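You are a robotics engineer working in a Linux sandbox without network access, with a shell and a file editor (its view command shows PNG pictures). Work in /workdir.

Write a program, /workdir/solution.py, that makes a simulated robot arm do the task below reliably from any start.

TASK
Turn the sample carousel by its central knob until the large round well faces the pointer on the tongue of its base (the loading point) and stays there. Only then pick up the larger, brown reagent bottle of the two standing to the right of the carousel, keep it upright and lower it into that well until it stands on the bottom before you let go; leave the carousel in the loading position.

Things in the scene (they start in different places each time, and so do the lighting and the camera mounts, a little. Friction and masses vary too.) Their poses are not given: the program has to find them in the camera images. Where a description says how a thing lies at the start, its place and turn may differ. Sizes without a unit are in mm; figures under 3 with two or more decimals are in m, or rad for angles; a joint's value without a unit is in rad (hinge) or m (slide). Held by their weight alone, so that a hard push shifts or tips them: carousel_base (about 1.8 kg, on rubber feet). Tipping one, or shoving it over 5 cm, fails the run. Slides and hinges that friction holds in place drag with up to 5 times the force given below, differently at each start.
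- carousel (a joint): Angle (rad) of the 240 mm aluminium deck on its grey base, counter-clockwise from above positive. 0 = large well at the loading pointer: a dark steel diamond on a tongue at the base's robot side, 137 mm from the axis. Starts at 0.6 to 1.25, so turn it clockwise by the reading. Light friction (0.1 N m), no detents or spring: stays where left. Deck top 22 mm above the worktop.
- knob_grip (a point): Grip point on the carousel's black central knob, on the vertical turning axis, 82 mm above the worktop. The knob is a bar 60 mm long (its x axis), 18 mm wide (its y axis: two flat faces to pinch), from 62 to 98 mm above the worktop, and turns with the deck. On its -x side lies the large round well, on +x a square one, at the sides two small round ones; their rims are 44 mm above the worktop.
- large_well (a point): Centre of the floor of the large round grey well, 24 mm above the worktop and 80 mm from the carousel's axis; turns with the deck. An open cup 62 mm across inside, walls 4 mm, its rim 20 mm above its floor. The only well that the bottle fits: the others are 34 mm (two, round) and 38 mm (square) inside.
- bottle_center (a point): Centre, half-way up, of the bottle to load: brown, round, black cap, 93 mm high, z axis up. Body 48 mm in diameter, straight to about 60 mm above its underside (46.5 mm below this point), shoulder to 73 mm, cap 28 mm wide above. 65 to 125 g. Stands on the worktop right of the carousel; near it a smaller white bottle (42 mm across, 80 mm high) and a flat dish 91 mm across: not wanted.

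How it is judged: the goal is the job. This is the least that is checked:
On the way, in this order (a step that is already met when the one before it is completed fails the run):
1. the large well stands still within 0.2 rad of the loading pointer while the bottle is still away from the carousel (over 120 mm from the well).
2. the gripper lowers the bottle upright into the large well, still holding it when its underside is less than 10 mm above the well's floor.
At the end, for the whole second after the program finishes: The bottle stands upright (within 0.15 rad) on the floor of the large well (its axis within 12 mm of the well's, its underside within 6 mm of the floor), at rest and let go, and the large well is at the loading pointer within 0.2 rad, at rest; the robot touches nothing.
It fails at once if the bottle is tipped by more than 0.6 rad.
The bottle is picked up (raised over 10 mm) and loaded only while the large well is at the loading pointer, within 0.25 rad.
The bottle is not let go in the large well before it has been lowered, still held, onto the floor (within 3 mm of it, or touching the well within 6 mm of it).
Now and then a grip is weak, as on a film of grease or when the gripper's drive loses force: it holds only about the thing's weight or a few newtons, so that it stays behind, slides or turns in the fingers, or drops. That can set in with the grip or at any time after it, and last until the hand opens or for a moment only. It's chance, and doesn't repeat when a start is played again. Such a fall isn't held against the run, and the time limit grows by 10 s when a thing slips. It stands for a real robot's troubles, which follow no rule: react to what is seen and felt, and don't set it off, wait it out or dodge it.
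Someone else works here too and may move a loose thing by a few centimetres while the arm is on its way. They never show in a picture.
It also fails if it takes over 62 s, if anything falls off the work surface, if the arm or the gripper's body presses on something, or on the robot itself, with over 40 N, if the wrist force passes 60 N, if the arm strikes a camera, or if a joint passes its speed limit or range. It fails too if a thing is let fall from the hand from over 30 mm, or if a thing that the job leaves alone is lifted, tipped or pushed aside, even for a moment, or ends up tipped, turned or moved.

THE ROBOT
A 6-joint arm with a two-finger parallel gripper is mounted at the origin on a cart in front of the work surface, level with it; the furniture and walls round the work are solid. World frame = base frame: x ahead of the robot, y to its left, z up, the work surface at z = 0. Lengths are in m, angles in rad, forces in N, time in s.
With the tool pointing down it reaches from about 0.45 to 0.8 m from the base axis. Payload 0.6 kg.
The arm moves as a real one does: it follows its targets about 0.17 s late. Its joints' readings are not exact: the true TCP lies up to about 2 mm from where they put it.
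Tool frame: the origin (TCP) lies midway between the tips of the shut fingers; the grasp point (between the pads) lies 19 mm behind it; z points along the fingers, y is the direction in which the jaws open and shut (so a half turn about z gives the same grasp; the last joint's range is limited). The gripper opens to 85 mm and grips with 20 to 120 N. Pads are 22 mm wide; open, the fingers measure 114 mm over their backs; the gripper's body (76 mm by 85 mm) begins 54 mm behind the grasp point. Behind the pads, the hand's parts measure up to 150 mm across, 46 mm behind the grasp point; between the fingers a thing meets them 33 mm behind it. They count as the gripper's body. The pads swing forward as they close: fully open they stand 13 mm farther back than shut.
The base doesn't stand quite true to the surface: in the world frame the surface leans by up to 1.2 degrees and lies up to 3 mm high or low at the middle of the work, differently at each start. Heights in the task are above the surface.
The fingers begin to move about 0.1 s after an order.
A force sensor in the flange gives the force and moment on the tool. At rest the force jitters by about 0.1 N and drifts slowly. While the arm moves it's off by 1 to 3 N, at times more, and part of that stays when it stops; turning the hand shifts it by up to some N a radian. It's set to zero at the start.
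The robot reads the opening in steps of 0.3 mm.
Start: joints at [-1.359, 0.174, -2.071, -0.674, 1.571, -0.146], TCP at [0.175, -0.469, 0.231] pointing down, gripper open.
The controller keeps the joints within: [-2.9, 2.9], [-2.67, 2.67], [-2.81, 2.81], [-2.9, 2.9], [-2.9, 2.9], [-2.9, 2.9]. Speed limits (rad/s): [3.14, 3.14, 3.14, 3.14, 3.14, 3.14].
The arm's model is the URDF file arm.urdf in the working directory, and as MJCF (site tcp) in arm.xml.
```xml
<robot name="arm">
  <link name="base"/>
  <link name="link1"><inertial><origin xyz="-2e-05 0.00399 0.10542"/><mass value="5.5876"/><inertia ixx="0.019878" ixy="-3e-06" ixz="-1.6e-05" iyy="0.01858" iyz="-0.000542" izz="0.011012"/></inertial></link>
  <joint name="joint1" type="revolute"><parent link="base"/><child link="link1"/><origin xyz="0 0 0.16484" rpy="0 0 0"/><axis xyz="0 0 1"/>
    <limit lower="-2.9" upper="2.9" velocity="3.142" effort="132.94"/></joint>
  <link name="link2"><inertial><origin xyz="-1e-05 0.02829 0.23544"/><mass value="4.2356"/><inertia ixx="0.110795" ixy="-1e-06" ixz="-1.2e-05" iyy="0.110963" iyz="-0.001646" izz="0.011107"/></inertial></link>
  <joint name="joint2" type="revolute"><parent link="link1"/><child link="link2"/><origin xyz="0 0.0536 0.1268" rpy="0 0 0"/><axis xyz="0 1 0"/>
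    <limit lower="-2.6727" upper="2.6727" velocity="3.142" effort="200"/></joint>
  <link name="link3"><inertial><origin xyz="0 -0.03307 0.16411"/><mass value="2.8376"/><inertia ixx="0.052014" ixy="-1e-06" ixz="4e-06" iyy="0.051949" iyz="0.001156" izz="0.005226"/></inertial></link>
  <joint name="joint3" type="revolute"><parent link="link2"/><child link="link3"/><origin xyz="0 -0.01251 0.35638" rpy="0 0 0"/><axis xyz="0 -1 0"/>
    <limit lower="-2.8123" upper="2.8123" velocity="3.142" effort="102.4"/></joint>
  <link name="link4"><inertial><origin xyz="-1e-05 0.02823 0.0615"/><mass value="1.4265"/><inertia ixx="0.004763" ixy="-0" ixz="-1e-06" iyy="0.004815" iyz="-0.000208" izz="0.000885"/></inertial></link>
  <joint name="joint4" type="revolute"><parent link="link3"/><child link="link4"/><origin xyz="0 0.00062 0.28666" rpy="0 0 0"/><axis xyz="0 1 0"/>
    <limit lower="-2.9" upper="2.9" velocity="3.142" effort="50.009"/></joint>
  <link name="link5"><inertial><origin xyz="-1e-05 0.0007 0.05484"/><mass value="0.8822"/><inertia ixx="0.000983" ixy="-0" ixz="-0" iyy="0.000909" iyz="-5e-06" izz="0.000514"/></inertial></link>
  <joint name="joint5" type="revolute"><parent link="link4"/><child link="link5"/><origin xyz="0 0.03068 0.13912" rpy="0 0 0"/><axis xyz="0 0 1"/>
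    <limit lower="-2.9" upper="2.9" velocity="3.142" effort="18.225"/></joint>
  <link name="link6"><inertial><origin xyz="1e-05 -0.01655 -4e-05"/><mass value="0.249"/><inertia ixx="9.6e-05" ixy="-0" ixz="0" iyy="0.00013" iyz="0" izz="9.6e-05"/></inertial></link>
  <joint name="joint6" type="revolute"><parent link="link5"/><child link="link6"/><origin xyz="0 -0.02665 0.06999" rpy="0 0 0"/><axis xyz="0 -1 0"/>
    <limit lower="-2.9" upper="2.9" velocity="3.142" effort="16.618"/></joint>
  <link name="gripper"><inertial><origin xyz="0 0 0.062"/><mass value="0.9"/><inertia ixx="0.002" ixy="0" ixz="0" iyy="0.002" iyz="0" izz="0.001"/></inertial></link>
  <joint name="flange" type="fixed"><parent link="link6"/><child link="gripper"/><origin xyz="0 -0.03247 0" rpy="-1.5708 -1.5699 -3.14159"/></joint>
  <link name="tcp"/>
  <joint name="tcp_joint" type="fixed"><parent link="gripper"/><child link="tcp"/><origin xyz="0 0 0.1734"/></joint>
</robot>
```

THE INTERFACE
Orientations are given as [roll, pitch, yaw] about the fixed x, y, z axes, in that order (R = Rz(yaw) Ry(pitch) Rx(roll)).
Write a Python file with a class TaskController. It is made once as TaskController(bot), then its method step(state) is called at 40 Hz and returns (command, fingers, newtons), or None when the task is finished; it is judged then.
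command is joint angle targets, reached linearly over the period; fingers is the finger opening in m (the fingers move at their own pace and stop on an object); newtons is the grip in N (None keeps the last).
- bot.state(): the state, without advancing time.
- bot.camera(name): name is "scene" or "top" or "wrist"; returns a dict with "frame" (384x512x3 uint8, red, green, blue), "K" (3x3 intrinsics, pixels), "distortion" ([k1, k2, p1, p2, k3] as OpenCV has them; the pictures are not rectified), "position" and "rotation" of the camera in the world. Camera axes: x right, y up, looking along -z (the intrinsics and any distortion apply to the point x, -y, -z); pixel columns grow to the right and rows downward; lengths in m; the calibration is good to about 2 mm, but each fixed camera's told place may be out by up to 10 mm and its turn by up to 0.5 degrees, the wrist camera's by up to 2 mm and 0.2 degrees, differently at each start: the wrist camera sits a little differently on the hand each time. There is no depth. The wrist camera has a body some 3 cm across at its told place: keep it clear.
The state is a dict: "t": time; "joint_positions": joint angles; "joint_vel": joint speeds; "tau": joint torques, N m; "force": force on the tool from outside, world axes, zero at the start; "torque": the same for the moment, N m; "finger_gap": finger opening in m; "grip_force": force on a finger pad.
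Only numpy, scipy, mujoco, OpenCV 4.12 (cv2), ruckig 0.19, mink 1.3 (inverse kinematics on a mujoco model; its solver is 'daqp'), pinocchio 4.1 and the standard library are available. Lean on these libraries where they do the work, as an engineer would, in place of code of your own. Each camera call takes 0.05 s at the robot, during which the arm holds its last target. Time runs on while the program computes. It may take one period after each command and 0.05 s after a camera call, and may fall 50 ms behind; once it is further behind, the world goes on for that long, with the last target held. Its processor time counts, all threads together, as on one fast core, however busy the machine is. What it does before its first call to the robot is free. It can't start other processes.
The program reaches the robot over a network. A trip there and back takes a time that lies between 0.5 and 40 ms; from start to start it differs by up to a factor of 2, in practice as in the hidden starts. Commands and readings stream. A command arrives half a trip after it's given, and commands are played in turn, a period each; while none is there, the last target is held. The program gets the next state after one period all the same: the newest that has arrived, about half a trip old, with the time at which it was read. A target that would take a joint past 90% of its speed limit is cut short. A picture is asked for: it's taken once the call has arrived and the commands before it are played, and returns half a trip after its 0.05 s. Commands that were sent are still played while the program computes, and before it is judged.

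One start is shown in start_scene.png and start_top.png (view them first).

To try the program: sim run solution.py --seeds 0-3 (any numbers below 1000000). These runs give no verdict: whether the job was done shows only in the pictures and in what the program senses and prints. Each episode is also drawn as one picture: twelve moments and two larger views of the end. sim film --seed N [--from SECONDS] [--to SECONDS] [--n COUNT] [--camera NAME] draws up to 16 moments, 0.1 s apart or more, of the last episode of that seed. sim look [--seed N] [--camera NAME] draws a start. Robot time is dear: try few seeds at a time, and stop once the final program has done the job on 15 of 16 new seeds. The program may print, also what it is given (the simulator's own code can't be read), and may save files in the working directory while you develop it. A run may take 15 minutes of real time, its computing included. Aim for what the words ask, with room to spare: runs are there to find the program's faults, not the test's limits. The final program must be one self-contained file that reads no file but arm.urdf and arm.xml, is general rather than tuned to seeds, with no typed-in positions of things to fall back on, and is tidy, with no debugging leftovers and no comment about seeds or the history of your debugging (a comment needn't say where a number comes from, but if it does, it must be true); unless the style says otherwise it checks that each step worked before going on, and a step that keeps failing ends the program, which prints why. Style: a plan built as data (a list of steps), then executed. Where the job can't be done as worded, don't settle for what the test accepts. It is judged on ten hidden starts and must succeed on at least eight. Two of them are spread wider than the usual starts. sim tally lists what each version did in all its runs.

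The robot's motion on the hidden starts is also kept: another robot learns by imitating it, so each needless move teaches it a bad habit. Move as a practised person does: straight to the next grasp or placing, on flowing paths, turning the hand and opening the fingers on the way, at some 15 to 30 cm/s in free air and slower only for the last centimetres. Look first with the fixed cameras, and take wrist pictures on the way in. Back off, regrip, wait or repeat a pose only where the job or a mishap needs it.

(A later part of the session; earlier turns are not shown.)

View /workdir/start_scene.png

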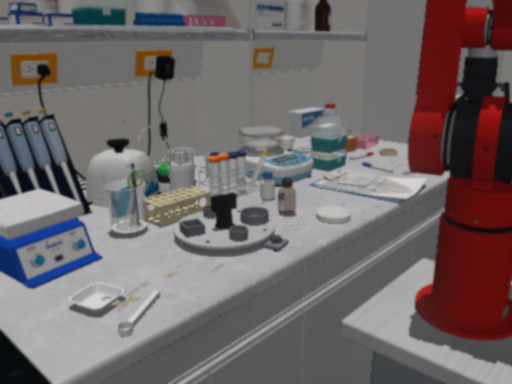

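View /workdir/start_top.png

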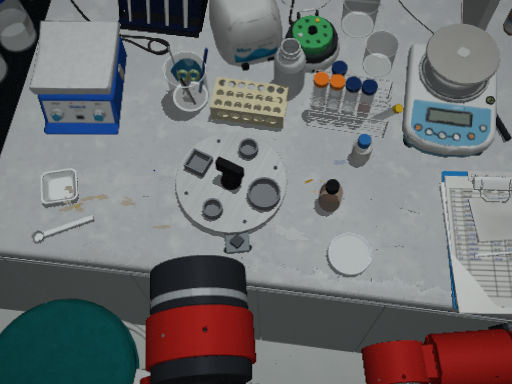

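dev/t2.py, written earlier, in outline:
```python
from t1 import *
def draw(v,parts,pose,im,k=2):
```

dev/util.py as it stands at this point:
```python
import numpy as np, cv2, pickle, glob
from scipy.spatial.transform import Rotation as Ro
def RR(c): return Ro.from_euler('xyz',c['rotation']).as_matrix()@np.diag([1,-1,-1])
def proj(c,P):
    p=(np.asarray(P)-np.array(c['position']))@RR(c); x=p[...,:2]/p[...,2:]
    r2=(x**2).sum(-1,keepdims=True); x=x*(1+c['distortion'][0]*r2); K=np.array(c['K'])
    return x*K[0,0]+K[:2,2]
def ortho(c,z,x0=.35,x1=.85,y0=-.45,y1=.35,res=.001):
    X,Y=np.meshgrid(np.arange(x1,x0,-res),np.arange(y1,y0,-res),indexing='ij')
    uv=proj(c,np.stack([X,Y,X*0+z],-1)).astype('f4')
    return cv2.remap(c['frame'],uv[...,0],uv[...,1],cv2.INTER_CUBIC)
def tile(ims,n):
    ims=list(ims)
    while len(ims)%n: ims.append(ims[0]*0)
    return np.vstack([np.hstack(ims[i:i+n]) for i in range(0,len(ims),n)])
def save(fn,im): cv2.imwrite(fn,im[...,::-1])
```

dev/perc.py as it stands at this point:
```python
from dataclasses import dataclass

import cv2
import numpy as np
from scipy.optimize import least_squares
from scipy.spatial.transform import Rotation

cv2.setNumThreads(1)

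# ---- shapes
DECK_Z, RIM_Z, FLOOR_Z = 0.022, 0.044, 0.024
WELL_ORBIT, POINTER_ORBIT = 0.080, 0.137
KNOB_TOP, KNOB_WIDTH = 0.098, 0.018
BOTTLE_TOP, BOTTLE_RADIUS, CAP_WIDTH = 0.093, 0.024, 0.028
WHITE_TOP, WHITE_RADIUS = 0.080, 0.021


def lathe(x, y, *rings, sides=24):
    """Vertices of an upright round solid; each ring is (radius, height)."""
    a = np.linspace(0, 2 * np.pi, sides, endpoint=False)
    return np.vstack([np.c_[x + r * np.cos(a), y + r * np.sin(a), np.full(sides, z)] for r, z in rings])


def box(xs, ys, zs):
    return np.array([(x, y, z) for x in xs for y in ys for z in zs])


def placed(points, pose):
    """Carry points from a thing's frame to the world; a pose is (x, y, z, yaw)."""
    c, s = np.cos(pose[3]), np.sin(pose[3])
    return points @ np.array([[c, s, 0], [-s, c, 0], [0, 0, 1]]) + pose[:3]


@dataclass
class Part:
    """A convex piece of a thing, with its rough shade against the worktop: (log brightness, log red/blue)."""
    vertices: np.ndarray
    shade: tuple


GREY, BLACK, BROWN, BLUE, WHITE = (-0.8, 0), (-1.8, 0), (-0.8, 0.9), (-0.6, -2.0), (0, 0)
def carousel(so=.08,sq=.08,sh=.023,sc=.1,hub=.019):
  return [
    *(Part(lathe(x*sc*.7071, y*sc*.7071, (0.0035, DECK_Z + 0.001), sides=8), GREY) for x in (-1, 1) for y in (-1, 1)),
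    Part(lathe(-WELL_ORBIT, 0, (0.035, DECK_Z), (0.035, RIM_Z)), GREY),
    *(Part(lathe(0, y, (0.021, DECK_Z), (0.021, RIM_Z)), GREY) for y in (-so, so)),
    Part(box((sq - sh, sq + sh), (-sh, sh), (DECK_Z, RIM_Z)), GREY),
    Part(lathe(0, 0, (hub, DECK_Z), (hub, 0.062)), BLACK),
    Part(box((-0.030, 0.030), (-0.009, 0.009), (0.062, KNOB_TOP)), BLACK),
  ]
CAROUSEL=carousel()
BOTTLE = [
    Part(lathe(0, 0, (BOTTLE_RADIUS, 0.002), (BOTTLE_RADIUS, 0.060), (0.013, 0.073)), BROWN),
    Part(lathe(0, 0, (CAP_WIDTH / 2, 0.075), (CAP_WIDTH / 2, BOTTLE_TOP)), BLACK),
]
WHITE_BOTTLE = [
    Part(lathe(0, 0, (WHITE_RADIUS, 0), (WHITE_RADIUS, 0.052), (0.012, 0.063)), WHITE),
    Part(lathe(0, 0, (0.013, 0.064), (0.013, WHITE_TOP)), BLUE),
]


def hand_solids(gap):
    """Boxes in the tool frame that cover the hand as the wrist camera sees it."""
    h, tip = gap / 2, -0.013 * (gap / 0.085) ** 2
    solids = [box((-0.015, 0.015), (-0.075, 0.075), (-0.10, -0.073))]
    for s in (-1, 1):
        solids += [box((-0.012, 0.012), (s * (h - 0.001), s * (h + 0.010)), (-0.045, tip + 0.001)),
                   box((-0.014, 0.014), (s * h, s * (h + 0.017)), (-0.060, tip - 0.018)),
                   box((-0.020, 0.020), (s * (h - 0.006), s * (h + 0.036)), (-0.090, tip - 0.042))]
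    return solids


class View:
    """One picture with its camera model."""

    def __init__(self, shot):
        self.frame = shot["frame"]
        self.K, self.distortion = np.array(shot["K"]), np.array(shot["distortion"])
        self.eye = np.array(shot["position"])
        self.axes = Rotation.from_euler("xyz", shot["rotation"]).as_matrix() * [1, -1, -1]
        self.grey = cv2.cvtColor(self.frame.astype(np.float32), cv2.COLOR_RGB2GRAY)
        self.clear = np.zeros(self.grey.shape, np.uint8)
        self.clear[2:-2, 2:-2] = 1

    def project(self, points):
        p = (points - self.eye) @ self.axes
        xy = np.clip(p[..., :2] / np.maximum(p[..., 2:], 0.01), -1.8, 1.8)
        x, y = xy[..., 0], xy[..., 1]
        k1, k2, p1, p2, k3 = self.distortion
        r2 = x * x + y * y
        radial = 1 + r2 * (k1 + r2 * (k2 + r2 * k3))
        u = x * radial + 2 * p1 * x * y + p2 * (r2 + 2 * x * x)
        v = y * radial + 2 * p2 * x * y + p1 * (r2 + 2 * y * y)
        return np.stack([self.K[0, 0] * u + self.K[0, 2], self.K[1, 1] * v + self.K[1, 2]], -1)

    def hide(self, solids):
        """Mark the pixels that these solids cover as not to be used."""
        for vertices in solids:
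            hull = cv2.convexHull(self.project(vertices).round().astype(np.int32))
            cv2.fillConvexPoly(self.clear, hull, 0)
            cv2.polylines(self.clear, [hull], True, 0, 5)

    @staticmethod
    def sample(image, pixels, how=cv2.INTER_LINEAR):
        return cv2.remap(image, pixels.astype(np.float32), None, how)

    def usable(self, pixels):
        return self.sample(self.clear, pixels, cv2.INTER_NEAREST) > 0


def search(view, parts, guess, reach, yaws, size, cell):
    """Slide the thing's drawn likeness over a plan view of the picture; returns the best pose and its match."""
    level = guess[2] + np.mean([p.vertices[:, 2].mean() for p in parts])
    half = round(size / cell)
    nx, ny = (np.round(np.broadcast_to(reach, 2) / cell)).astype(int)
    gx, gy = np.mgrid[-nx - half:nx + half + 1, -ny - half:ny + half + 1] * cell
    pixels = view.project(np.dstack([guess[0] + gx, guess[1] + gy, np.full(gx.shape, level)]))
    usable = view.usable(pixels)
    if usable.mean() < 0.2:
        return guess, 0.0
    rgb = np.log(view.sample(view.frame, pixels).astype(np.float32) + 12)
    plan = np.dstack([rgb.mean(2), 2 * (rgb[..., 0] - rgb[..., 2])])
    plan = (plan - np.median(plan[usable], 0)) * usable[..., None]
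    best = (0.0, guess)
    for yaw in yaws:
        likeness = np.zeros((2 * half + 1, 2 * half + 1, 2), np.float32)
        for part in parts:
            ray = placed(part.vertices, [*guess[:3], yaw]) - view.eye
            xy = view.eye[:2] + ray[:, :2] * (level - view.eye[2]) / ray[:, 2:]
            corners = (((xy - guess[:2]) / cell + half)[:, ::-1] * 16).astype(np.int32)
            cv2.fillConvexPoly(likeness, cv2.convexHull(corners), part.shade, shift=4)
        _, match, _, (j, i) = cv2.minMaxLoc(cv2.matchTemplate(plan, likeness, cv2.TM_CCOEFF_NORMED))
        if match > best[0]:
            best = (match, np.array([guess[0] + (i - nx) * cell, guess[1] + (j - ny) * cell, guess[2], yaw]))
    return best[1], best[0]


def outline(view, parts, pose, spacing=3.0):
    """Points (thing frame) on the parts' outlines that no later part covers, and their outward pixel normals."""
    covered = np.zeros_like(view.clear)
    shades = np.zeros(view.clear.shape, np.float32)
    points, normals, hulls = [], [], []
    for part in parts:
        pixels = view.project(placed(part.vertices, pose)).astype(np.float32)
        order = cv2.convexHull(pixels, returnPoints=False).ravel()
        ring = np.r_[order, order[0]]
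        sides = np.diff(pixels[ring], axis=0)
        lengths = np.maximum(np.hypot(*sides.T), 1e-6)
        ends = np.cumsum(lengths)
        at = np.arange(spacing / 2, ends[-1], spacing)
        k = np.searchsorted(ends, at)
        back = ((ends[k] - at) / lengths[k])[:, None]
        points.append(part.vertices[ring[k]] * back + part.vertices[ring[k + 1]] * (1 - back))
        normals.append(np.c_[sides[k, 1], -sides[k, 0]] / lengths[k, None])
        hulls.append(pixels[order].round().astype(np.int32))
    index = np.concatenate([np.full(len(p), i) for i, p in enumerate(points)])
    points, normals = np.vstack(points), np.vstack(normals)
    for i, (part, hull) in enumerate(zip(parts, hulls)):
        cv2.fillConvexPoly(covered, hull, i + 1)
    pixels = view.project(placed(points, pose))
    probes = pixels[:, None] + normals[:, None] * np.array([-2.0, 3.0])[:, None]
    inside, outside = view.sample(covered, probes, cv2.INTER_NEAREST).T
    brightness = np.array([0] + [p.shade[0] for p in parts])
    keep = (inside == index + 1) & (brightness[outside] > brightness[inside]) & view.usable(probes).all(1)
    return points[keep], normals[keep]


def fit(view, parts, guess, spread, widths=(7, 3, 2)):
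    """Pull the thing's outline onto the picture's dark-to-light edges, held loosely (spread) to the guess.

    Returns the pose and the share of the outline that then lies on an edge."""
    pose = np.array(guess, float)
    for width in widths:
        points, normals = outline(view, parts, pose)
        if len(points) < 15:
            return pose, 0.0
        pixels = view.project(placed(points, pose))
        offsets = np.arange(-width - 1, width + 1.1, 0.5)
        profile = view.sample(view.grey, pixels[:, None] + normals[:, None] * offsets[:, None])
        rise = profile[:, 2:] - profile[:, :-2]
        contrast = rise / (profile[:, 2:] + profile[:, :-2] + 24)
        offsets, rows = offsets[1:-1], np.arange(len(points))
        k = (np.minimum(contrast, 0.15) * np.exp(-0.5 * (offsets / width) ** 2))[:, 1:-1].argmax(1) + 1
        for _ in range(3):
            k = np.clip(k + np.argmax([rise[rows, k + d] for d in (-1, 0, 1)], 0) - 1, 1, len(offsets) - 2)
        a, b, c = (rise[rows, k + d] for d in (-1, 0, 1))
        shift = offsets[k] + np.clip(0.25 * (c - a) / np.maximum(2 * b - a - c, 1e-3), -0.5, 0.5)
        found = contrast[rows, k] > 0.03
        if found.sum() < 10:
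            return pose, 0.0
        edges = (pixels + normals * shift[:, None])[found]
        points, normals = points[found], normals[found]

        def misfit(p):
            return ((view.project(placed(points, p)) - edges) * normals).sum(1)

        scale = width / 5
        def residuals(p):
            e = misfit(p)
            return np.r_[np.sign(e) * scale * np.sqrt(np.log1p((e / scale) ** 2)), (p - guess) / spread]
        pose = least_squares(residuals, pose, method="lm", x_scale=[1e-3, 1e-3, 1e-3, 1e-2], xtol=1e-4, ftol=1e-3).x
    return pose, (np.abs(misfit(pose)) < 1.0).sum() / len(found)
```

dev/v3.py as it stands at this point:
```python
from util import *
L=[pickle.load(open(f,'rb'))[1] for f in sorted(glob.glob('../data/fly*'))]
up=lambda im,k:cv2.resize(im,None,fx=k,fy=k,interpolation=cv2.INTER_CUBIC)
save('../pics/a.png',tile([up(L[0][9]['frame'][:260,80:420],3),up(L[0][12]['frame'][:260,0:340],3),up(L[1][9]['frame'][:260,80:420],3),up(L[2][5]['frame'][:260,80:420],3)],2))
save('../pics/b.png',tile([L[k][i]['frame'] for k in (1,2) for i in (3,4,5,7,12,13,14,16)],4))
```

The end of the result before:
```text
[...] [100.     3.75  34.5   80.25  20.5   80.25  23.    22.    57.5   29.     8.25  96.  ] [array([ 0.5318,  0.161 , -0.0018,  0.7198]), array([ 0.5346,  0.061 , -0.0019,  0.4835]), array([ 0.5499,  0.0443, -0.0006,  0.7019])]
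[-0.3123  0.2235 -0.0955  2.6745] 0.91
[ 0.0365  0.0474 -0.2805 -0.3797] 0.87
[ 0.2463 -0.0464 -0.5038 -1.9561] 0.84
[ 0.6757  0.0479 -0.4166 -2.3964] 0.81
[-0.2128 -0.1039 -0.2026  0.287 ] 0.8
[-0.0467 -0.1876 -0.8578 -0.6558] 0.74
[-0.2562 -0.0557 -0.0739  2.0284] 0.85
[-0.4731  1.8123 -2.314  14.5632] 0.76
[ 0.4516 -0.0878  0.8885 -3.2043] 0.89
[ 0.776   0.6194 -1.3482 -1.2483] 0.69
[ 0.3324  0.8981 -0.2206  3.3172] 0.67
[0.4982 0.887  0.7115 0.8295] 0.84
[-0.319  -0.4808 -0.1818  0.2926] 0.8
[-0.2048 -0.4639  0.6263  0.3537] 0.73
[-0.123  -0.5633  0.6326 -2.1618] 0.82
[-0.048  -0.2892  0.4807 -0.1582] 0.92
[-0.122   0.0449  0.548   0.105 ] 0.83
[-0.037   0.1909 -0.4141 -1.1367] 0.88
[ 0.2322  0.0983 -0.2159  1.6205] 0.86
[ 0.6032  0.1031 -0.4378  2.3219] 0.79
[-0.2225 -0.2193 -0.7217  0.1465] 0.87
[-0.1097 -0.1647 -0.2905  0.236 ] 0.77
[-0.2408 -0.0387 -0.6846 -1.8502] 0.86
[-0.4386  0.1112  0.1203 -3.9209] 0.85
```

```bash
cd /workdir/dev; python - <<'E'
s=open('perc.py').read()
a=s.index('def carousel(');b=s.index('BOTTLE = [')
s=s[:a]+'''CAROUSEL = [
    *(Part(lathe(x, y, (0.0038, DECK_Z + 0.001), sides=8), GREY) for x in (-0.0707, 0.0707) for y in (-0.0707, 0.0707)),
    Part(lathe(-WELL_ORBIT, 0, (0.0347, DECK_Z), (0.0347, RIM_Z)), GREY),
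    *(Part(lathe(0, y, (0.0207, DECK_Z), (0.0207, RIM_Z)), GREY) for y in (-WELL_ORBIT, WELL_ORBIT)),
    Part(box((0.057, 0.103), (-0.023, 0.023), (DECK_Z, RIM_Z)), GREY),
    Part(lathe(0, 0, (0.022, DECK_Z), (0.020, 0.060)), BLACK),
    Part(box((-0.0293, 0.0293), (-0.0085, 0.0085), (0.063, 0.097)), BLACK),
]
'''+s[b:]
open('perc.py','w').write(s)
E
cat > t4.py <<'E'
from t2 import *
runs=[]
for f,c in zip(sorted(glob.glob('../data/fly*')),[[ 0.5318,  0.161 , -0.0018,  0.7198],[ 0.5346,  0.061 , -0.0019,  0.4835],[ 0.5499,  0.0443, -0.0006,  0.7019]]):
    pics=pickle.load(open(f,'rb'))[1]
    runs.append([[wv(pics[i]) for i in (3,4,5,6,9,12)],np.array(c),0])
    for i in (4,5,6,7,8,9,12,13):
        q,s=fit(wv(pics[i]),CAROUSEL,np.array(c)+[.002,-.002,.004,.03],np.array([.02,.02,.01,.2]));print((q-c)*1e3,round(s,2))
def model(p):
    w,e,z0,z1,d,dz=p
    return [Part(box((-e,-.115),(-w,w),(z0,z1)),(-.4,0)),Part(lathe(-.137,0,(d,z1),(d,dz),sides=4),(-1,0))]
def scores(parts,v,c,yaws,y0):
    pts,n=outline(v,parts,np.r_[c[:3],y0],1.5); k=np.hypot(pts[:,0],pts[:,1])>.124; pts,n=pts[k],n[k]
    if len(pts)==0: return yaws*0
    out=[]
    for y in yaws:
        px=v.project(placed(pts,np.r_[c[:3],y]))
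        pr=v.sample(v.grey,px[:,None]+n[:,None]*np.array([-.8,.8])[:,None]); out.append(np.mean(np.clip((pr[:,1]-pr[:,0])/(pr.sum(1)+24),-.2,.2)))
    return np.array(out)
p=np.array([.024,.155,.004,.012,.014,.022])
for r,y in zip(runs,(.06,-.12,-.28)): r[2]=y
for it in range(3):
    for r in runs:
        ys=r[2]+np.arange(-.06,.06,.004); r[2]=ys[sum(scores(model(p),v,r[1],ys,r[2]) for v in r[0]).argmax()]
    for k in range(len(p)):
        ds=np.arange(-8,9)*.0005; p[k]+=ds[np.argmax([sum(scores(model(p+np.eye(6)[k]*d),v,c,np.array([y]),y)[0] for V,c,y in runs for v in V) for d in ds])]
    print(p*1e3,[r[2] for r in runs])
E
python t4.py
```

```text
[-0.1751  0.1325 -0.0896  2.3092] 0.89
[ 0.029   0.0656 -0.1501 -1.863 ] 0.9
[ 0.2587  0.025  -0.2528 -1.8205] 0.91
[ 0.6983  0.1117 -0.3088 -1.8981] 0.86
[-0.1507 -0.1759  0.2375 -0.1962] 0.9
[-0.2039 -0.1343 -1.0027 -0.6548] 0.8
[-0.3123 -0.1139 -0.4441  2.121 ] 0.85
[-0.6561  0.3045  0.2104 12.3008] 0.92
[ 0.4082 -0.0186 -0.4782 -3.183 ] 0.84
[ 0.5984  0.2597  0.4825 -1.269 ] 0.87
[-0.1293  0.0701 -8.1474 11.008 ] 0.55
[0.6124 0.8745 0.8074 0.9351] 0.84
[-0.2037 -0.5594  0.4146  0.0512] 0.8
[-0.2622 -0.562   0.3796  0.0295] 0.78
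[-0.1484 -0.5901 -0.0095 -1.3471] 0.75
[-0.1044 -0.3588  0.5031  0.2261] 0.83
[-0.0815  0.0489  0.1432  0.3489] 0.9
[ 0.1217  0.0852 -0.1318 -0.8983] 0.95
[0.2983 0.1063 0.4736 2.1726] 0.91
[0.6265 0.1162 0.2036 2.4794] 0.84
[ 0.0214 -0.2233 -1.0532  0.046 ] 0.85
[-0.0894 -0.2212 -0.1964  0.3223] 0.79
[-0.1544 -0.1384 -0.6443 -1.0962] 0.91
[-0.3969  0.3549 -1.1731 -2.2634] 0.87
[ 25.5 156.5   4.5  11.5  15.   22.5] [np.float64(0.07200000000000006), np.float64(-0.14799999999999996), np.float64(-0.292)]
[ 26.  157.    4.   10.5  15.   22. ] [np.float64(0.06000000000000011), np.float64(-0.1519999999999999), np.float64(-0.2919999999999999)]
[ 26.  157.    4.   10.5  15.   22. ] [np.float64(0.060000000000000164), np.float64(-0.15199999999999986), np.float64(-0.29199999999999987)]
```

```bash
cd /workdir; cat > solution.py <<'E'
"""Turn the sample carousel to its loading point, then load the brown bottle into the large well.

The top camera gives the rough layout and wrist pictures taken on the way in refine it. The job is
the list PLAN at the end of this file: each step checks its own result and names the step to go
back to if it fails. Poses are (x, y, z, yaw) in the world; the hand always points down.
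"""
from dataclasses import dataclass
from typing import Callable

import cv2
import mink
import mujoco
import numpy as np
import ruckig
from scipy.optimize import least_squares
from scipy.spatial.transform import Rotation

cv2.setNumThreads(1)

PERIOD = 0.025
MAX_TRIES = 4

# The things (m); heights are above the worktop.
DECK_RADIUS, DECK_Z, FLOOR_Z, RIM_Z = 0.120, 0.022, 0.024, 0.044
WELL_ORBIT, POINTER_ORBIT = 0.080, 0.137
KNOB_TOP, KNOB_LENGTH, KNOB_WIDTH = 0.098, 0.060, 0.018
BOTTLE_TOP, BOTTLE_RADIUS, CAP_WIDTH = 0.093, 0.024, 0.028
WHITE_TOP, WHITE_RADIUS = 0.080, 0.021

# Grasps: fingertip height (m), opening on the way in (m), grip (N).
KNOB_GRASP_Z, KNOB_OPENING, KNOB_GRIP = 0.070, 0.050, 70.0
CAP_GRASP_Z, CAP_OPENING, CAP_GRIP = 0.075, 0.056, 30.0

# Motion.
TRAVEL_SPEED, CARRY_SPEED, NEAR_SPEED, TOUCH_SPEED = 0.28, 0.22, 0.15, 0.014
ACCELERATION, JERK = 0.8, 5.0
TURN_RADIUS = 0.15      # a turn of the hand is timed like a move of this length per radian
HOVER = 0.045           # fingertips above a thing before they go down around it
HEADROOM = 0.022        # carried bottle above whatever it passes over

# Checks.
ALIGNED = 0.05          # rad between well and pointer that is good enough to stop turning
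LOADABLE = 0.15         # rad beyond which the bottle is not put in
BUMP_FORCE, TOUCH_FORCE = 10.0, 2.5


class StepFailed(Exception):
    """A step's check did not pass; resume, if given, overrides the plan's step to go back to."""

    def __init__(self, why, resume=None):
        super().__init__(why)
        self.resume = resume


# ---------------------------------------------------------------------------------------- shapes

def lathe(x, y, *rings, sides=24):
    """Vertices of an upright round solid; each ring is (radius, height)."""
    a = np.linspace(0, 2 * np.pi, sides, endpoint=False)
    return np.vstack([np.c_[x + r * np.cos(a), y + r * np.sin(a), np.full(sides, z)] for r, z in rings])


def box(xs, ys, zs):
    return np.array([(x, y, z) for x in xs for y in ys for z in zs])


def placed(points, pose):
    """Carry points from a thing's own frame to the world."""
    c, s = np.cos(pose[3]), np.sin(pose[3])
    return np.asarray(points) @ np.array([[c, s, 0], [-s, c, 0], [0, 0, 1]]) + pose[:3]


def raised(pose, dz):
    return pose + [0, 0, dz, 0]


def apart(a, b):
    """Horizontal distance."""
    return np.hypot(a[0] - b[0], a[1] - b[1])


@dataclass
class Part:
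    """A convex piece of a thing and its rough shade against the worktop: (brightness, redness)."""
    vertices: np.ndarray
    shade: tuple


PALE, LIGHT_GREY, GREY, BLACK = (0, 0), (-0.4, 0), (-0.8, 0), (-1.8, 0)
BROWN, BLUE = (-0.8, 0.9), (-0.6, -2.0)

# Outlines as the cameras show them (rounded edges make some a little undersize).
# Within a thing, later parts cover earlier ones.
CAROUSEL = [
    *(Part(lathe(x, y, (0.0038, DECK_Z + 0.001), sides=8), GREY)
      for x in (-0.0707, 0.0707) for y in (-0.0707, 0.0707)),
    Part(lathe(-WELL_ORBIT, 0, (0.0347, DECK_Z), (0.0347, RIM_Z)), GREY),
    *(Part(lathe(0, y, (0.0207, DECK_Z), (0.0207, RIM_Z)), GREY) for y in (-WELL_ORBIT, WELL_ORBIT)),
    Part(box((0.057, 0.103), (-0.023, 0.023), (DECK_Z, RIM_Z)), GREY),
    Part(lathe(0, 0, (0.022, DECK_Z), (0.020, 0.060)), BLACK),
    Part(box((-0.0293, 0.0293), (-0.0085, 0.0085), (0.063, 0.097)), BLACK),
]
POINTER = [
    Part(box((-0.157, -0.100), (-0.026, 0.026), (0.004, 0.0105)), LIGHT_GREY),
    Part(lathe(-POINTER_ORBIT, 0, (0.015, 0.0105), (0.015, DECK_Z), sides=4), GREY),
    Part(lathe(0, 0, (DECK_RADIUS, DECK_Z), sides=48), PALE),
]
BOTTLE = [
    Part(lathe(0, 0, (BOTTLE_RADIUS, 0.002), (BOTTLE_RADIUS, 0.060), (0.013, 0.073)), BROWN),
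    Part(lathe(0, 0, (CAP_WIDTH / 2, 0.075), (CAP_WIDTH / 2, BOTTLE_TOP)), BLACK),
]
WHITE_BOTTLE = [
    Part(lathe(0, 0, (WHITE_RADIUS, 0), (WHITE_RADIUS, 0.052), (0.012, 0.063)), PALE),
    Part(lathe(0, 0, (0.013, 0.064), (0.013, WHITE_TOP)), BLUE),
]


def hand_solids(gap):
    """Boxes in the tool frame that cover the hand as the wrist camera sees it."""
    half, tip = gap / 2, -0.013 * (gap / 0.085) ** 2
    solids = [box((-0.015, 0.015), (-0.075, 0.075), (-0.100, -0.073))]
    for side in (-1, 1):
        solids += [box((-0.011, 0.011), side * (half + np.array([0.001, 0.009])), (-0.045, tip)),
                   box((-0.014, 0.014), side * (half + np.array([0.002, 0.017])), (-0.060, tip - 0.018)),
                   box((-0.020, 0.020), side * (half + np.array([-0.004, 0.036])), (-0.090, tip - 0.045))]
    return solids


# ---------------------------------------------------------------------------------------- vision

class View:
    """One picture with its camera model."""

    def __init__(self, shot):
        self.frame = shot["frame"]
        self.K, self.distortion = np.array(shot["K"]), np.array(shot["distortion"])
        self.eye = np.array(shot["position"])
        self.axes = Rotation.from_euler("xyz", shot["rotation"]).as_matrix() * [1, -1, -1]
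        self.grey = cv2.cvtColor(self.frame.astype(np.float32), cv2.COLOR_RGB2GRAY)
        self.clear = np.zeros(self.grey.shape, np.uint8)
        self.clear[2:-2, 2:-2] = 1
        self.hand = None    # the hand's pose when a wrist picture was taken

    def project(self, points):
        p = (points - self.eye) @ self.axes
        xy = np.clip(p[..., :2] / np.maximum(p[..., 2:], 0.01), -1.8, 1.8)
        x, y = xy[..., 0], xy[..., 1]
        k1, k2, p1, p2, k3 = self.distortion
        r2 = x * x + y * y
        radial = 1 + r2 * (k1 + r2 * (k2 + r2 * k3))
        u = x * radial + 2 * p1 * x * y + p2 * (r2 + 2 * x * x)
        v = y * radial + 2 * p2 * x * y + p1 * (r2 + 2 * y * y)
        return np.stack([self.K[0, 0] * u + self.K[0, 2], self.K[1, 1] * v + self.K[1, 2]], -1)

    def hide(self, solids):
        """Mark the pixels that these solids cover as not to be used."""
        for vertices in solids:
            hull = cv2.convexHull(self.project(vertices).round().astype(np.int32))
            cv2.fillConvexPoly(self.clear, hull, 0)
            cv2.polylines(self.clear, [hull], True, 0, 4)

    def usable(self, pixels):
        return sample(self.clear, pixels, cv2.INTER_NEAREST) > 0


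def sample(image, pixels, how=cv2.INTER_LINEAR):
    return cv2.remap(image, pixels.astype(np.float32), None, how)


def search(view, parts, guess, reach, yaws=(0.0,)):
    """Slide a drawing of the thing over a plan view of the picture, up to reach from the guess.

    Returns the best pose and its correlation."""
    level = guess[2] + np.mean([part.vertices[:, 2].mean() for part in parts])
    size = max(np.abs(part.vertices[:, :2]).max() for part in parts) + 0.025
    cell = max(size / 30, 0.0025)
    half = round(size / cell)
    nx, ny = np.round(np.broadcast_to(reach, 2) / cell).astype(int)
    gx, gy = np.mgrid[-nx - half:nx + half + 1, -ny - half:ny + half + 1] * cell
    pixels = view.project(np.dstack([guess[0] + gx, guess[1] + gy, np.full(gx.shape, level)]))
    usable = view.usable(pixels)
    best_pose, best_match = guess, 0.0
    if usable.mean() < 0.2:
        return best_pose, best_match
    rgb = np.log(sample(view.frame, pixels).astype(np.float32) + 12)
    plan = np.dstack([rgb.mean(2), 2 * (rgb[..., 0] - rgb[..., 2])])
    plan = (plan - np.median(plan[usable], 0)) * usable[..., None]
    for yaw in yaws:
        drawing = np.zeros((2 * half + 1, 2 * half + 1, 2), np.float32)
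        for part in parts:
            rays = placed(part.vertices, [*guess[:3], yaw]) - view.eye
            xy = view.eye[:2] + rays[:, :2] * (level - view.eye[2]) / rays[:, 2:]
            corners = (((xy - guess[:2]) / cell + half)[:, ::-1] * 16).astype(np.int32)
            cv2.fillConvexPoly(drawing, cv2.convexHull(corners), part.shade, shift=4)
        _, match, _, (j, i) = cv2.minMaxLoc(cv2.matchTemplate(plan, drawing, cv2.TM_CCOEFF_NORMED))
        if match > best_match:
            best_match = match
            best_pose = np.array([guess[0] + (i - nx) * cell, guess[1] + (j - ny) * cell, guess[2], yaw])
    return best_pose, best_match


def outline(view, parts, pose):
    """Points (thing's frame) 3 pixels apart on its visible dark-to-light outlines, and their pixel normals."""
    owner = np.zeros_like(view.clear)
    points, normals, labels = [], [], []
    for label, part in enumerate(parts, 1):
        pixels = view.project(placed(part.vertices, pose)).astype(np.float32)
        ring = cv2.convexHull(pixels, returnPoints=False).ravel()
        cv2.fillConvexPoly(owner, pixels[ring].round().astype(np.int32), label)
        ring = np.r_[ring, ring[0]]
        sides = np.diff(pixels[ring], axis=0)
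        lengths = np.maximum(np.hypot(*sides.T), 1e-6)
        ends = np.cumsum(lengths)
        along = np.arange(0, ends[-1], 3.0)
        k = np.searchsorted(ends, along)
        back = ((ends[k] - along) / lengths[k])[:, None]
        points.append(part.vertices[ring[k]] * back + part.vertices[ring[k + 1]] * (1 - back))
        normals.append(np.c_[sides[k, 1], -sides[k, 0]] / lengths[k, None])
        labels.append(np.full(len(k), label))
    points, normals, labels = np.vstack(points), np.vstack(normals), np.concatenate(labels)
    probes = view.project(placed(points, pose))[:, None] + normals[:, None] * [[-2.0], [3.0]]
    inside, outside = sample(owner, probes, cv2.INTER_NEAREST).T
    brightness = np.array([0] + [part.shade[0] for part in parts])
    keep = (inside == labels) & (brightness[outside] > brightness[inside]) & view.usable(probes).all(1)
    return points[keep], normals[keep]


def sweep(view, parts, poses):
    """For each of a run of closely spaced poses, the contrast that the picture shows along the outline."""
    scores = []
    for group in np.array_split(poses, max(len(poses) // 12, 1)):
        points, normals = outline(view, parts, group[len(group) // 2])
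        if len(points) == 0:
            scores.append(np.zeros(len(group)))
            continue
        pixels = view.project(np.array([placed(points, pose) for pose in group]))
        inner, outer = sample(view.grey, pixels - normals), sample(view.grey, pixels + normals)
        contrast = np.clip((outer - inner) / (outer + inner + 24), -0.2, 0.2)
        scores.append((contrast * view.usable(pixels)).sum(1))
    return np.concatenate(scores)


def find_edges(view, pixels, normals, width):
    """Offset along each normal of the nearest clear dark-to-light edge, and whether there is one."""
    offsets = np.arange(-width - 1, width + 1.1, 0.5)
    profile = sample(view.grey, pixels[:, None] + normals[:, None] * offsets[:, None])
    rise = profile[:, 2:] - profile[:, :-2]
    contrast = rise / (profile[:, 2:] + profile[:, :-2] + 24)
    offsets, rows = offsets[1:-1], np.arange(len(pixels))
    k = (np.minimum(contrast, 0.15) * np.exp(-0.5 * (offsets / width) ** 2))[:, 1:-1].argmax(1) + 1
    for _ in range(3):
        k = np.clip(k + np.argmax([rise[rows, k + d] for d in (-1, 0, 1)], 0) - 1, 1, len(offsets) - 2)
    before, peak, after = (rise[rows, k + d] for d in (-1, 0, 1))
    fraction = 0.25 * (after - before) / np.maximum(2 * peak - before - after, 1e-3)
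    return offsets[k] + np.clip(fraction, -0.5, 0.5), contrast[rows, k] > 0.03


def fit(view, parts, guess):
    """Pull the thing's outline onto the picture's edges, at first without changing its height.

    Returns the pose and the share of the outline that then lies on an edge."""
    pose, support = guess, 0.0
    for width, z_spread in ((7, 1e-4), (4, 1e-3), (2, 5e-3)):
        points, normals = outline(view, parts, pose)
        if len(points) < 30:
            return guess, 0.0
        pixels = view.project(placed(points, pose))
        offsets, found = find_edges(view, pixels, normals, width)
        edges = pixels + normals * offsets[:, None]
        spread, scale = np.array([0.02, 0.02, z_spread, 0.2]), width / 5

        def misfit(p):
            return ((view.project(placed(points, p)) - edges) * normals).sum(1)[found]

        def residuals(p):
            e = misfit(p) / scale
            return np.r_[scale * np.sign(e) * np.sqrt(np.log1p(e * e)), (p - guess) / spread]

        pose = least_squares(residuals, pose, method="lm", x_scale=[1e-3, 1e-3, 1e-3, 1e-2],
                             xtol=1e-4, ftol=1e-3).x
        support = (np.abs(misfit(pose)) < 1.0).sum() / len(points)
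    return pose, support


class Track:
    """A thing's pose, fused from wrist pictures; it starts afresh when the thing has moved."""

    def __init__(self, parts, pose, focus_z):
        self.parts, self.pose, self.focus_z = parts, pose, focus_z
        self.forget()

    def forget(self):
        self.information = np.diag(1 / np.array([0.05, 0.05, 0.005]) ** 2)
        self.seen = False

    def update(self, view, reach=0.06, turns=(0.0,)):
        """Look for the thing near its last pose, and turned from it by each of turns; True if found."""
        pose, support = fit(view, self.parts, self.pose) if self.seen else (self.pose, 0.0)
        if support < 0.75:
            rough, match = search(view, self.parts, self.pose, reach, self.pose[3] + np.array(turns))
            if match > 0.35:
                pose, support = max((pose, support), fit(view, self.parts, rough), key=lambda f: f[1])
        if support < 0.55:
            return False
        if apart(pose, self.pose) > 0.005:
            self.forget()
        # A picture tells the direction to a thing far better than the distance.
        ray = pose[:3] + [0, 0, self.focus_z] - view.eye
        distance = np.linalg.norm(ray)
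        along = np.outer(ray, ray) / distance ** 2
        information = (np.eye(3) - along) / (0.003 * distance) ** 2 + along / (0.012 * distance) ** 2
        self.information += information
        step = np.linalg.solve(self.information, information @ (pose - self.pose)[:3])
        self.pose, self.seen = np.r_[self.pose[:3] + step, pose[3]], True
        return True


class Pointer:
    """The deck yaw at which the large well faces the pointer, from the evidence of several pictures."""

    def __init__(self, deck_yaw):
        self.yaws = deck_yaw - np.arange(0.35, 1.5, 0.008)
        self.scores = np.zeros(len(self.yaws))

    def update(self, view, carousel):
        self.scores += sweep(view, POINTER, np.array([[*carousel[:3], yaw] for yaw in self.yaws]))

    @property
    def yaw(self):
        return self.yaws[self.scores.argmax()]

    @property
    def certain(self):
        rivals = self.scores[np.abs(self.yaws - self.yaw) > 0.08]
        return self.scores.max() > max(1.4 * rivals.max(), 3.0)


# ---------------------------------------------------------------------------------------- motion

@dataclass
class Stroke:
    """A straight move from rest to rest; the hand's path is the sum of the strokes under way."""
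    direction: np.ndarray
    timing: ruckig.Trajectory
    t: float = 0.0

    def left(self):
        end = self.timing.duration
        return self.direction * (self.timing.at_time(end)[0][0] - self.timing.at_time(min(self.t, end))[0][0])

    def velocity(self):
        return self.direction * self.timing.at_time(min(self.t, self.timing.duration))[1][0]


class Arm:
    """Turns overlapping strokes of the downward-pointing hand into joint targets."""

    def __init__(self):
        self.configuration = mink.Configuration(mujoco.MjModel.from_xml_path("arm.xml"))
        self.reading = mink.Configuration(self.configuration.model)
        self.limits = [mink.ConfigurationLimit(self.configuration.model)]
        self.task = mink.FrameTask("tcp", "site", position_cost=1.0, orientation_cost=0.5)
        self.planner = ruckig.Ruckig(1)
        self.strokes = []
        self.goal = None

    def tool(self, joints):
        """Position and rotation matrix of the tool at these joint angles."""
        self.reading.update(joints)
        frame = self.reading.get_transform_frame_to_world("tcp", "site")
        return frame.translation(), frame.rotation().as_matrix()

    @staticmethod
    def as_pose(position, rotation):
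        return np.r_[position, np.arctan2(rotation[1, 0], rotation[0, 0])]

    def start(self, joints):
        self.configuration.update(joints)
        self.goal = self.as_pose(*self.tool(joints))

    @property
    def pose(self):
        return self.goal - sum((stroke.left() for stroke in self.strokes), np.zeros(4))

    @property
    def time_left(self):
        return max((stroke.timing.duration - stroke.t for stroke in self.strokes), default=0.0)

    @staticmethod
    def length(change):
        return max(np.linalg.norm(change[:3]), abs(change[3]) * TURN_RADIUS)

    def timing(self, **wanted):
        request, timing = ruckig.InputParameter(1), ruckig.Trajectory(1)
        request.max_acceleration, request.max_jerk = [ACCELERATION], [JERK]
        for name, value in wanted.items():
            setattr(request, name, value)
        self.planner.calculate(request, timing)
        return timing

    def move(self, goal, speed, duration=None):
        """Add the stroke from the present goal to a new one; it blends with those under way."""
        change = goal - self.goal
        length = self.length(change)
        if length > 1e-5:
            timing = self.timing(target_position=[length], max_velocity=[speed], minimum_duration=duration)
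            self.strokes.append(Stroke(change / length, timing))
            self.goal = np.array(goal)

    def amend(self, goal):
        """Shift the goal, spreading the correction over the rest of the move."""
        self.move(goal, NEAR_SPEED, self.time_left or None)

    def brake(self):
        velocity = sum((stroke.velocity() for stroke in self.strokes), np.zeros(4))
        self.stop_at(self.pose)
        speed = self.length(velocity)
        if speed > 1e-3:
            timing = self.timing(control_interface=ruckig.ControlInterface.Velocity, current_velocity=[speed],
                                 max_acceleration=[2 * ACCELERATION], max_jerk=[4 * JERK])
            self.strokes = [Stroke(velocity / speed, timing)]
            self.goal = self.goal + self.strokes[0].left()

    def stop_at(self, pose):
        self.goal, self.strokes = np.array(pose), []

    def advance(self):
        """The joint targets for the next period."""
        for stroke in self.strokes:
            stroke.t += PERIOD
        self.strokes = [stroke for stroke in self.strokes if stroke.t < stroke.timing.duration]
        pose = self.pose
        rotation = mink.SO3.from_rpy_radians(np.pi, 0.0, pose[3])
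        self.task.set_target(mink.SE3.from_rotation_and_translation(rotation, pose[:3]))
        for _ in range(2):
            change = mink.solve_ik(self.configuration, [self.task], 1.0, "daqp", 1e-5, limits=self.limits)
            self.configuration.integrate_inplace(change, 1.0)
        return self.configuration.q


# ------------------------------------------------------------------------------------------- job

class TaskController:
    """Executes PLAN. Steps are generators that yield once per control period."""

    def __init__(self, bot):
        self.bot = bot
        self.arm = Arm()
        self.state = bot.state()
        self.arm.start(self.state["joint_positions"])
        self.opening, self.grip = self.state["finger_gap"], KNOB_GRIP
        self.forces = []
        self.mount = None       # wrist camera in the tool frame
        self.carousel = self.pointer = self.bottle = self.white = None
        self.hang = None        # held bottle's pose less the hand's
        self.job = self.execute(PLAN)

    def step(self, state):
        self.state = state
        self.forces = self.forces[-7:] + [state["force"]]
        try:
            next(self.job)
        except StopIteration:
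            return None
        return self.arm.advance(), self.opening, self.grip

    def execute(self, plan):
        names = [step.name for step in plan]
        failures = dict.fromkeys(names, 0)
        index = 0
        while index < len(plan):
            step = plan[index]
            try:
                yield from step.action(self)
                index += 1
            except StepFailed as failure:
                failures[step.name] += 1
                print(f"{self.state['t']:.1f} s, '{step.name}' failed: {failure}")
                self.arm.brake()
                yield from self.finish_move()
                if failures[step.name] >= MAX_TRIES:
                    print(f"Giving up: '{step.name}' failed {MAX_TRIES} times.")
                    return
                index = names.index(failure.resume or step.on_failure)
        print(f"Done at {self.state['t']:.1f} s.")

    # Senses

    @property
    def hand(self):
        return self.arm.as_pose(*self.arm.tool(self.state["joint_positions"]))

    @property
    def force(self):
        return np.mean(self.forces, 0)

    @property
    def gap(self):
        return self.state["finger_gap"]

    @property
    def misalignment(self):
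        return self.carousel.pose[3] - self.pointer.yaw

    @property
    def well(self):
        """Pose of the centre of the large well's floor."""
        return np.r_[placed([-WELL_ORBIT, 0, FLOOR_Z], self.carousel.pose), 0.0]

    def wrist_view(self):
        view = View(self.bot.camera("wrist"))
        rotation = view.axes @ self.mount[1].T
        position = view.eye - rotation @ self.mount[0]
        view.hand = self.arm.as_pose(position, rotation)
        view.hide(solid @ rotation.T + position for solid in hand_solids(self.gap))
        return view

    def look_at_carousel(self):
        view = self.wrist_view()
        found = self.carousel.update(view, turns=(-0.1, 0.0, 0.1))
        if found and view.hand[2] > KNOB_TOP:
            yield
            self.pointer.update(view, self.carousel.pose)
        return found

    def look_at_bottles(self):
        view = self.wrist_view()
        found = self.bottle.update(view)
        yield
        if self.white is not None:
            pose, match = search(view, WHITE_BOTTLE, self.white, 0.05)
            if match > 0.6:
                self.white = pose
        return found

    def look_at_held_bottle(self):
        """Measure how far down the bottle hangs; returns the view with the bottle masked out."""
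        view = self.wrist_view()
        slides = np.arange(-0.022, 0.012, 0.0005)
        scores = sweep(view, BOTTLE, np.array([raised(view.hand + self.hang, dz) for dz in slides]))
        self.hang = raised(self.hang, slides[scores.argmax()])
        view.hide(placed(part.vertices, view.hand + self.hang) for part in BOTTLE)
        return view

    # Building blocks

    def until(self, condition, guard=None):
        while True:
            if guard:
                guard()
            if condition() or not self.arm.strokes:
                return
            yield

    def finish_move(self, guard=None):
        yield from self.until(lambda: False, guard)

    def until_within(self, distance, guard=None):
        yield from self.until(lambda: apart(self.arm.pose, self.arm.goal) < distance, guard)

    def wait(self, condition, timeout, guard=None):
        """Let periods pass until the condition holds; False if it has not after the timeout."""
        for _ in range(round(timeout / PERIOD)):
            if guard:
                guard()
            if condition():
                return True
            yield
        return False

    def arrive(self, tolerance=0.0015, guard=None):
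        """Finish the move and let the arm catch up with its target."""
        yield from self.finish_move(guard)
        yield from self.wait(lambda: self.arm.length(self.hand - self.arm.goal) < tolerance, 0.6, guard)

    def bump_guard(self):
        """A guard that fails the step, and unloads the hand, when the hand meets something below it."""
        rest = self.force[2]

        def guard():
            if self.state["force"][2] - rest > BUMP_FORCE:
                self.arm.stop_at(raised(self.hand, 0.002))
                raise StepFailed("the hand met something on the way down")
        return guard

    def rise(self, z, clear_z):
        """Go straight up towards z, returning once the fingertips are past clear_z."""
        if self.arm.goal[2] < z:
            self.arm.move(raised(self.arm.goal, z - self.arm.goal[2]), TRAVEL_SPEED)
            yield from self.until(lambda: self.arm.pose[2] > clear_z)

    def reach(self, grasp, top, look):
        """Bring the open fingers around a thing; grasp() is the latest estimate of where they belong."""
        def hover():
            return np.r_[grasp()[:2], top() + HOVER, grasp()[3]]

        if apart(self.arm.goal, grasp()) > 0.008 or self.arm.goal[2] > top():
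            clear_z = max(top(), self.carousel.pose[2] + KNOB_TOP)
            yield from self.rise(clear_z + HOVER, clear_z)
            self.arm.move(hover(), TRAVEL_SPEED)
            found = False
            for distance in (0.14, 0.025):
                yield from self.until_within(distance)
                found = yield from look()
                self.arm.amend(hover())
            if not found:
                raise StepFailed("the wrist camera does not show it where it should be")
            yield from self.until_within(0.02)
        guard = self.bump_guard()
        self.arm.move(grasp(), NEAR_SPEED)
        yield from self.finish_move(guard)
        yield from look()
        if apart(self.arm.goal, grasp()) > 0.010:
            raise StepFailed("it is no longer between the fingers")
        if self.arm.length(self.arm.goal - grasp()) > 0.003:
            self.arm.amend(grasp())
            yield from self.finish_move(guard)

    def pinch(self, width, grip):
        self.opening, self.grip = 0.0, grip
        held = yield from self.wait(lambda: self.state["grip_force"] > 0.5 * grip or self.gap < width - 0.004, 1.0)
        return held and abs(self.gap - width) < 0.004

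    def let_go(self, opening):
        self.opening = opening
        opened = yield from self.wait(lambda: self.gap > opening - 0.014, 1.5)
        if not opened:
            raise StepFailed("the fingers do not open")

    def holding_guard(self):
        if self.gap < CAP_WIDTH - 0.004:
            self.bottle.pose = np.r_[(self.hand + self.hang)[:2], self.bottle.pose[2:]]
            self.bottle.forget()
            raise StepFailed("the bottle slipped out of the fingers", resume="reach for the bottle")

    # Steps

    def survey(self):
        if self.mount is None:
            position, rotation = self.arm.tool(self.state["joint_positions"])
            wrist = View(self.bot.camera("wrist"))
            self.mount = rotation.T @ (wrist.eye - position), rotation.T @ wrist.axes
        view = View(self.bot.camera("top"))
        workspace = np.array([0.55, 0.0, 0.0, 0.0])
        carousel, match = search(view, CAROUSEL, workspace, (0.18, 0.36), np.arange(-0.2, 2.1, 0.12))
        if match < 0.5:
            raise StepFailed("the top camera does not show the carousel")
        right = workspace + [0, carousel[1] - DECK_RADIUS - 0.28, 0, 0]
        bottle, match = search(view, BOTTLE, right, (0.20, 0.28))
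        if match < 0.5:
            raise StepFailed("the top camera does not show the brown bottle")
        white, match = search(view, WHITE_BOTTLE, right, (0.20, 0.28))
        self.white = white if match > 0.6 else None
        self.carousel, self.bottle = Track(CAROUSEL, carousel, RIM_Z), Track(BOTTLE, bottle, BOTTLE_TOP - 0.015)
        self.pointer = Pointer(carousel[3])
        yield

    def reach_knob(self):
        self.opening = KNOB_OPENING
        yield from self.reach(lambda: raised(self.carousel.pose, KNOB_GRASP_Z),
                              lambda: self.carousel.pose[2] + KNOB_TOP, self.look_at_carousel)
        if not self.pointer.certain:
            raise StepFailed("the pointer cannot be made out")

    def pinch_knob(self):
        if not (yield from self.pinch(KNOB_WIDTH, KNOB_GRIP)):
            yield from self.let_go(KNOB_OPENING)
            raise StepFailed("the fingers did not close firmly on the knob")

    def turn_knob(self):
        rest, start = self.force, self.hand[3]
        self.arm.move(np.r_[self.arm.goal[:3], self.arm.goal[3] - self.misalignment], NEAR_SPEED)
        while self.arm.strokes and self.gap < KNOB_WIDTH + 0.006:
            # Give way to side forces, so that the hand turns about the carousel's own axis.
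            push = (self.state["force"] - rest)[:2]
            self.arm.goal[:2] += 1e-5 * (push - np.clip(push, -4, 4))
            yield
        self.arm.brake()
        yield from self.arrive()
        self.carousel.pose[3] += self.hand[3] - start

    def release_knob(self):
        yield from self.let_go(KNOB_OPENING)
        if not self.carousel.update(self.wrist_view(), 0.02, np.arange(-0.2, 0.9, 0.1)):
            raise StepFailed("the wrist camera does not show the carousel")
        if abs(self.misalignment) > ALIGNED:
            raise StepFailed(f"the well is {self.misalignment:+.2f} rad from the pointer")

    def reach_bottle(self):
        self.opening = CAP_OPENING
        if not self.bottle.seen:
            self.bottle.pose[2] = self.carousel.pose[2]
        yaw = self.arm.goal[3]
        yield from self.reach(lambda: np.r_[raised(self.bottle.pose, CAP_GRASP_Z)[:3], yaw],
                              lambda: self.bottle.pose[2] + BOTTLE_TOP, self.look_at_bottles)

    def grip_bottle(self):
        if not (yield from self.pinch(CAP_WIDTH, CAP_GRIP)):
            yield from self.let_go(CAP_OPENING)
            raise StepFailed("the fingers did not close firmly on the cap")
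        self.hang = np.r_[0, 0, self.bottle.pose[2] - self.hand[2], -self.hand[3]]

    def carry_bottle(self):
        start = self.arm.goal + self.hang
        path = np.linspace(start[:2], self.well[:2], 100)
        worktop = self.carousel.pose[2]
        obstacles = [(self.carousel.pose, DECK_RADIUS, RIM_Z)]
        obstacles += [(placed([x, 0, 0], self.carousel.pose), KNOB_WIDTH / 2, KNOB_TOP)
                      for x in (-KNOB_LENGTH / 2, 0)]
        if self.white is not None:
            obstacles.append((self.white, WHITE_RADIUS + 0.01, WHITE_TOP))
        height, free_run = RIM_Z, apart(start, self.well)
        for centre, radius, top in obstacles:
            crossing = path[apart(path.T, centre) < radius + BOTTLE_RADIUS + 0.012]
            if len(crossing):
                height, free_run = max(height, top), min(free_run, apart(crossing[0], start))
        underside = worktop + height + HEADROOM

        def above_well():
            return np.r_[self.well[:2] - self.hang[:2], underside - self.hang[2], self.arm.goal[3]]

        self.arm.move(np.r_[self.arm.goal[:2], above_well()[2:]], NEAR_SPEED)
        set_off = max(start[2] + 0.02, underside - HEADROOM - free_run / 2) - self.hang[2]
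        yield from self.until(lambda: self.arm.pose[2] > set_off, self.holding_guard)
        self.arm.move(above_well(), CARRY_SPEED)
        yield from self.until_within(0.04, self.holding_guard)
        self.carousel.update(self.look_at_held_bottle(), turns=(-0.1, 0.0, 0.1))
        self.arm.amend(above_well())
        yield from self.until_within(0.008, self.holding_guard)

    def lower_bottle(self):
        standing = np.r_[(self.well - self.hang)[:3], self.arm.goal[3]]
        self.arm.move(raised(standing, 0.006), NEAR_SPEED)
        bump = self.bump_guard()
        yield from self.until(lambda: self.arm.pose[2] < standing[2] + 0.009, lambda: (self.holding_guard(), bump()))
        self.arm.move(raised(standing, -0.006), TOUCH_SPEED)
        yield from self.until(lambda: self.hand[2] < standing[2] + 0.008, lambda: (self.holding_guard(), bump()))
        rest = self.force[2]
        touched = yield from self.wait(lambda: self.state["force"][2] - rest > TOUCH_FORCE, 1.4, self.holding_guard)
        self.arm.stop_at(np.r_[self.arm.goal[:2], self.hand[2], self.arm.goal[3]])
        if not touched:
            raise StepFailed("the well's floor was not felt")

    def release_bottle(self):
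        yield from self.let_go(CAP_OPENING)
        top = self.well[2] + BOTTLE_TOP
        yield from self.rise(top + HOVER, top + HOVER)

    def check_result(self):
        view = self.wrist_view()
        self.bottle.pose = self.well
        self.bottle.forget()
        if not self.bottle.update(view):
            raise StepFailed("the bottle is not to be seen in the well")
        yield


@dataclass
class Step:
    name: str
    action: Callable
    on_failure: str


PLAN = [
    Step("survey the bench", TaskController.survey, on_failure="survey the bench"),
    Step("reach for the knob", TaskController.reach_knob, on_failure="reach for the knob"),
    Step("pinch the knob", TaskController.pinch_knob, on_failure="reach for the knob"),
    Step("turn the well to the pointer", TaskController.turn_knob, on_failure="reach for the knob"),
    Step("let go of the knob", TaskController.release_knob, on_failure="reach for the knob"),
    Step("reach for the bottle", TaskController.reach_bottle, on_failure="reach for the bottle"),
    Step("grip the bottle", TaskController.grip_bottle, on_failure="reach for the bottle"),
    Step("carry it over the well", TaskController.carry_bottle, on_failure="reach for the bottle"),
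    Step("lower it to the floor", TaskController.lower_bottle, on_failure="carry it over the well"),
    Step("let go and withdraw", TaskController.release_bottle, on_failure="let go and withdraw"),
    Step("check the result", TaskController.check_result, on_failure="check the result"),
]
E
cat > dev/tail.py <<'E'


import pickle as _pk, time as _tm
_TC=TaskController
_upd=Track.update
def _u(self,view,*a,**k):
    r=_upd(self,view,*a,**k); _cur.note('track',('car' if self.parts is CAROUSEL else 'bot'),r,np.round(self.pose*[1e3,1e3,1e3,1],3).tolist(),'hand',np.round(view.hand*[1e3,1e3,1e3,1],1).tolist() if view.hand is not None else None); return r
Track.update=_u
class _Bot:
    def __init__(s,b,o): s.b=b;s.o=o
    def state(s): return s.b.state()
    def camera(s,n):
        c=s.b.camera(n); s.o.pics.append(dict(c,name=n,i=len(s.o.log),st=s.o.state)); return c
def _wrap(st):
    a=st.action
    def f(self):
        self.note('STEP',st.name); yield from a(self)
    st.action=f
for _s in PLAN: _wrap(_s)
class TaskController(_TC):
    def __init__(s,bot):
        global _cur; _cur=s
        s.pics=[];s.log=[];s.notes=[]; super().__init__(_Bot(bot,s))
    def note(s,*a): s.notes.append((round(s.state['t'],2),len(s.log),len(s.pics)-1,*a))
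    def step(s,st):
        try: r=super().step(st)
        except Exception:
            import traceback; traceback.print_exc(); r=None
        if r is not None:
            r=_hook(s,r)
            s.log.append((st,s.arm.pose,s.hand,r[1],None if s.hang is None else s.hang.copy()))
        if r is None or st['t']>58:
            fn='/workdir/data/run_%d.pkl'%(_tm.time()*1000); _pk.dump((s.log,s.pics,s.notes),open(fn,'wb'))
            p=s.pointer; riv=p.scores[np.abs(p.yaws-p.yaw)>.08].max()
            print(fn,'misalign %.3f pointer %.1f/%.1f'%(s.misalignment,p.scores.max(),riv),'bottle-well',np.round((s.bottle.pose-s.well)[:3]*1e3,1)); return None
        return r
def _hook(s,r): return r
E
cat > dev/go.sh <<'E'
#!/bin/bash
cd /workdir; cat solution.py dev/tail.py $2 > dev/wrapped.py; sim run dev/wrapped.py --seeds $1 2>&1 | tee -a dev/runs.txt
E
cat > dev/show.py <<'E'
from util import *
import sys
np.set_printoptions(precision=1,suppress=True,linewidth=170)
log,pics,notes=pickle.load(open(sys.argv[1],'rb'))
for n in notes: print(*n)
save('../pics/w.png',tile([p['frame'] for p in pics[1:]],4))
if len(sys.argv)>2:
    a,b,k=map(float,sys.argv[2:5])
    for i,(st,c,h,o,hang) in enumerate(log):
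        if a<=st['t']<=b and i%int(k)==0: print('%.2f'%st['t'],c[:3]*1e3,h[:3]*1e3,'%.3f'%h[3],'F',st['force'],'Tz %.2f'%st['torque'][2],'gap %.1f gf %.1f'%(st['finger_gap']*1e3,st['grip_force']),None if hang is None else hang[:3]*1e3)
E
chmod +x dev/go.sh; dev/go.sh 0-1
```

```text
seed 0: ran (15.49 s, 0.12 s of it while the program computed)
  peaks (forces smoothed over 0.04 s; joint_speed as a share of its limit): {'wrist_N': 11.09, 'joint_speed': 0.32}
  printed:
    Done at 14.2 s.
    /workdir/data/run_1799224278302.pkl misalign 0.009 pointer 11.9/3.8 bottle-well [ 0.3  0.1 -1.9]
seed 1: ran (14.48 s, 0.11 s of it while the program computed)
  peaks (forces smoothed over 0.04 s; joint_speed as a share of its limit): {'wrist_N': 12.08, 'joint_speed': 0.32}
  printed:
    7.7 s, 'reach for the bottle' failed: the wrist camera does not show it where it should be
    Done at 13.2 s.
    /workdir/data/run_1799224276106.pkl misalign 0.002 pointer 11.7/4.3 bottle-well [ 0.8  0.3 -1.9]
seed 0 drawn, picture: /workdir/pics/film_17_0.png
seed 1 drawn, picture: /workdir/pics/film_17_1.png
2 run
```

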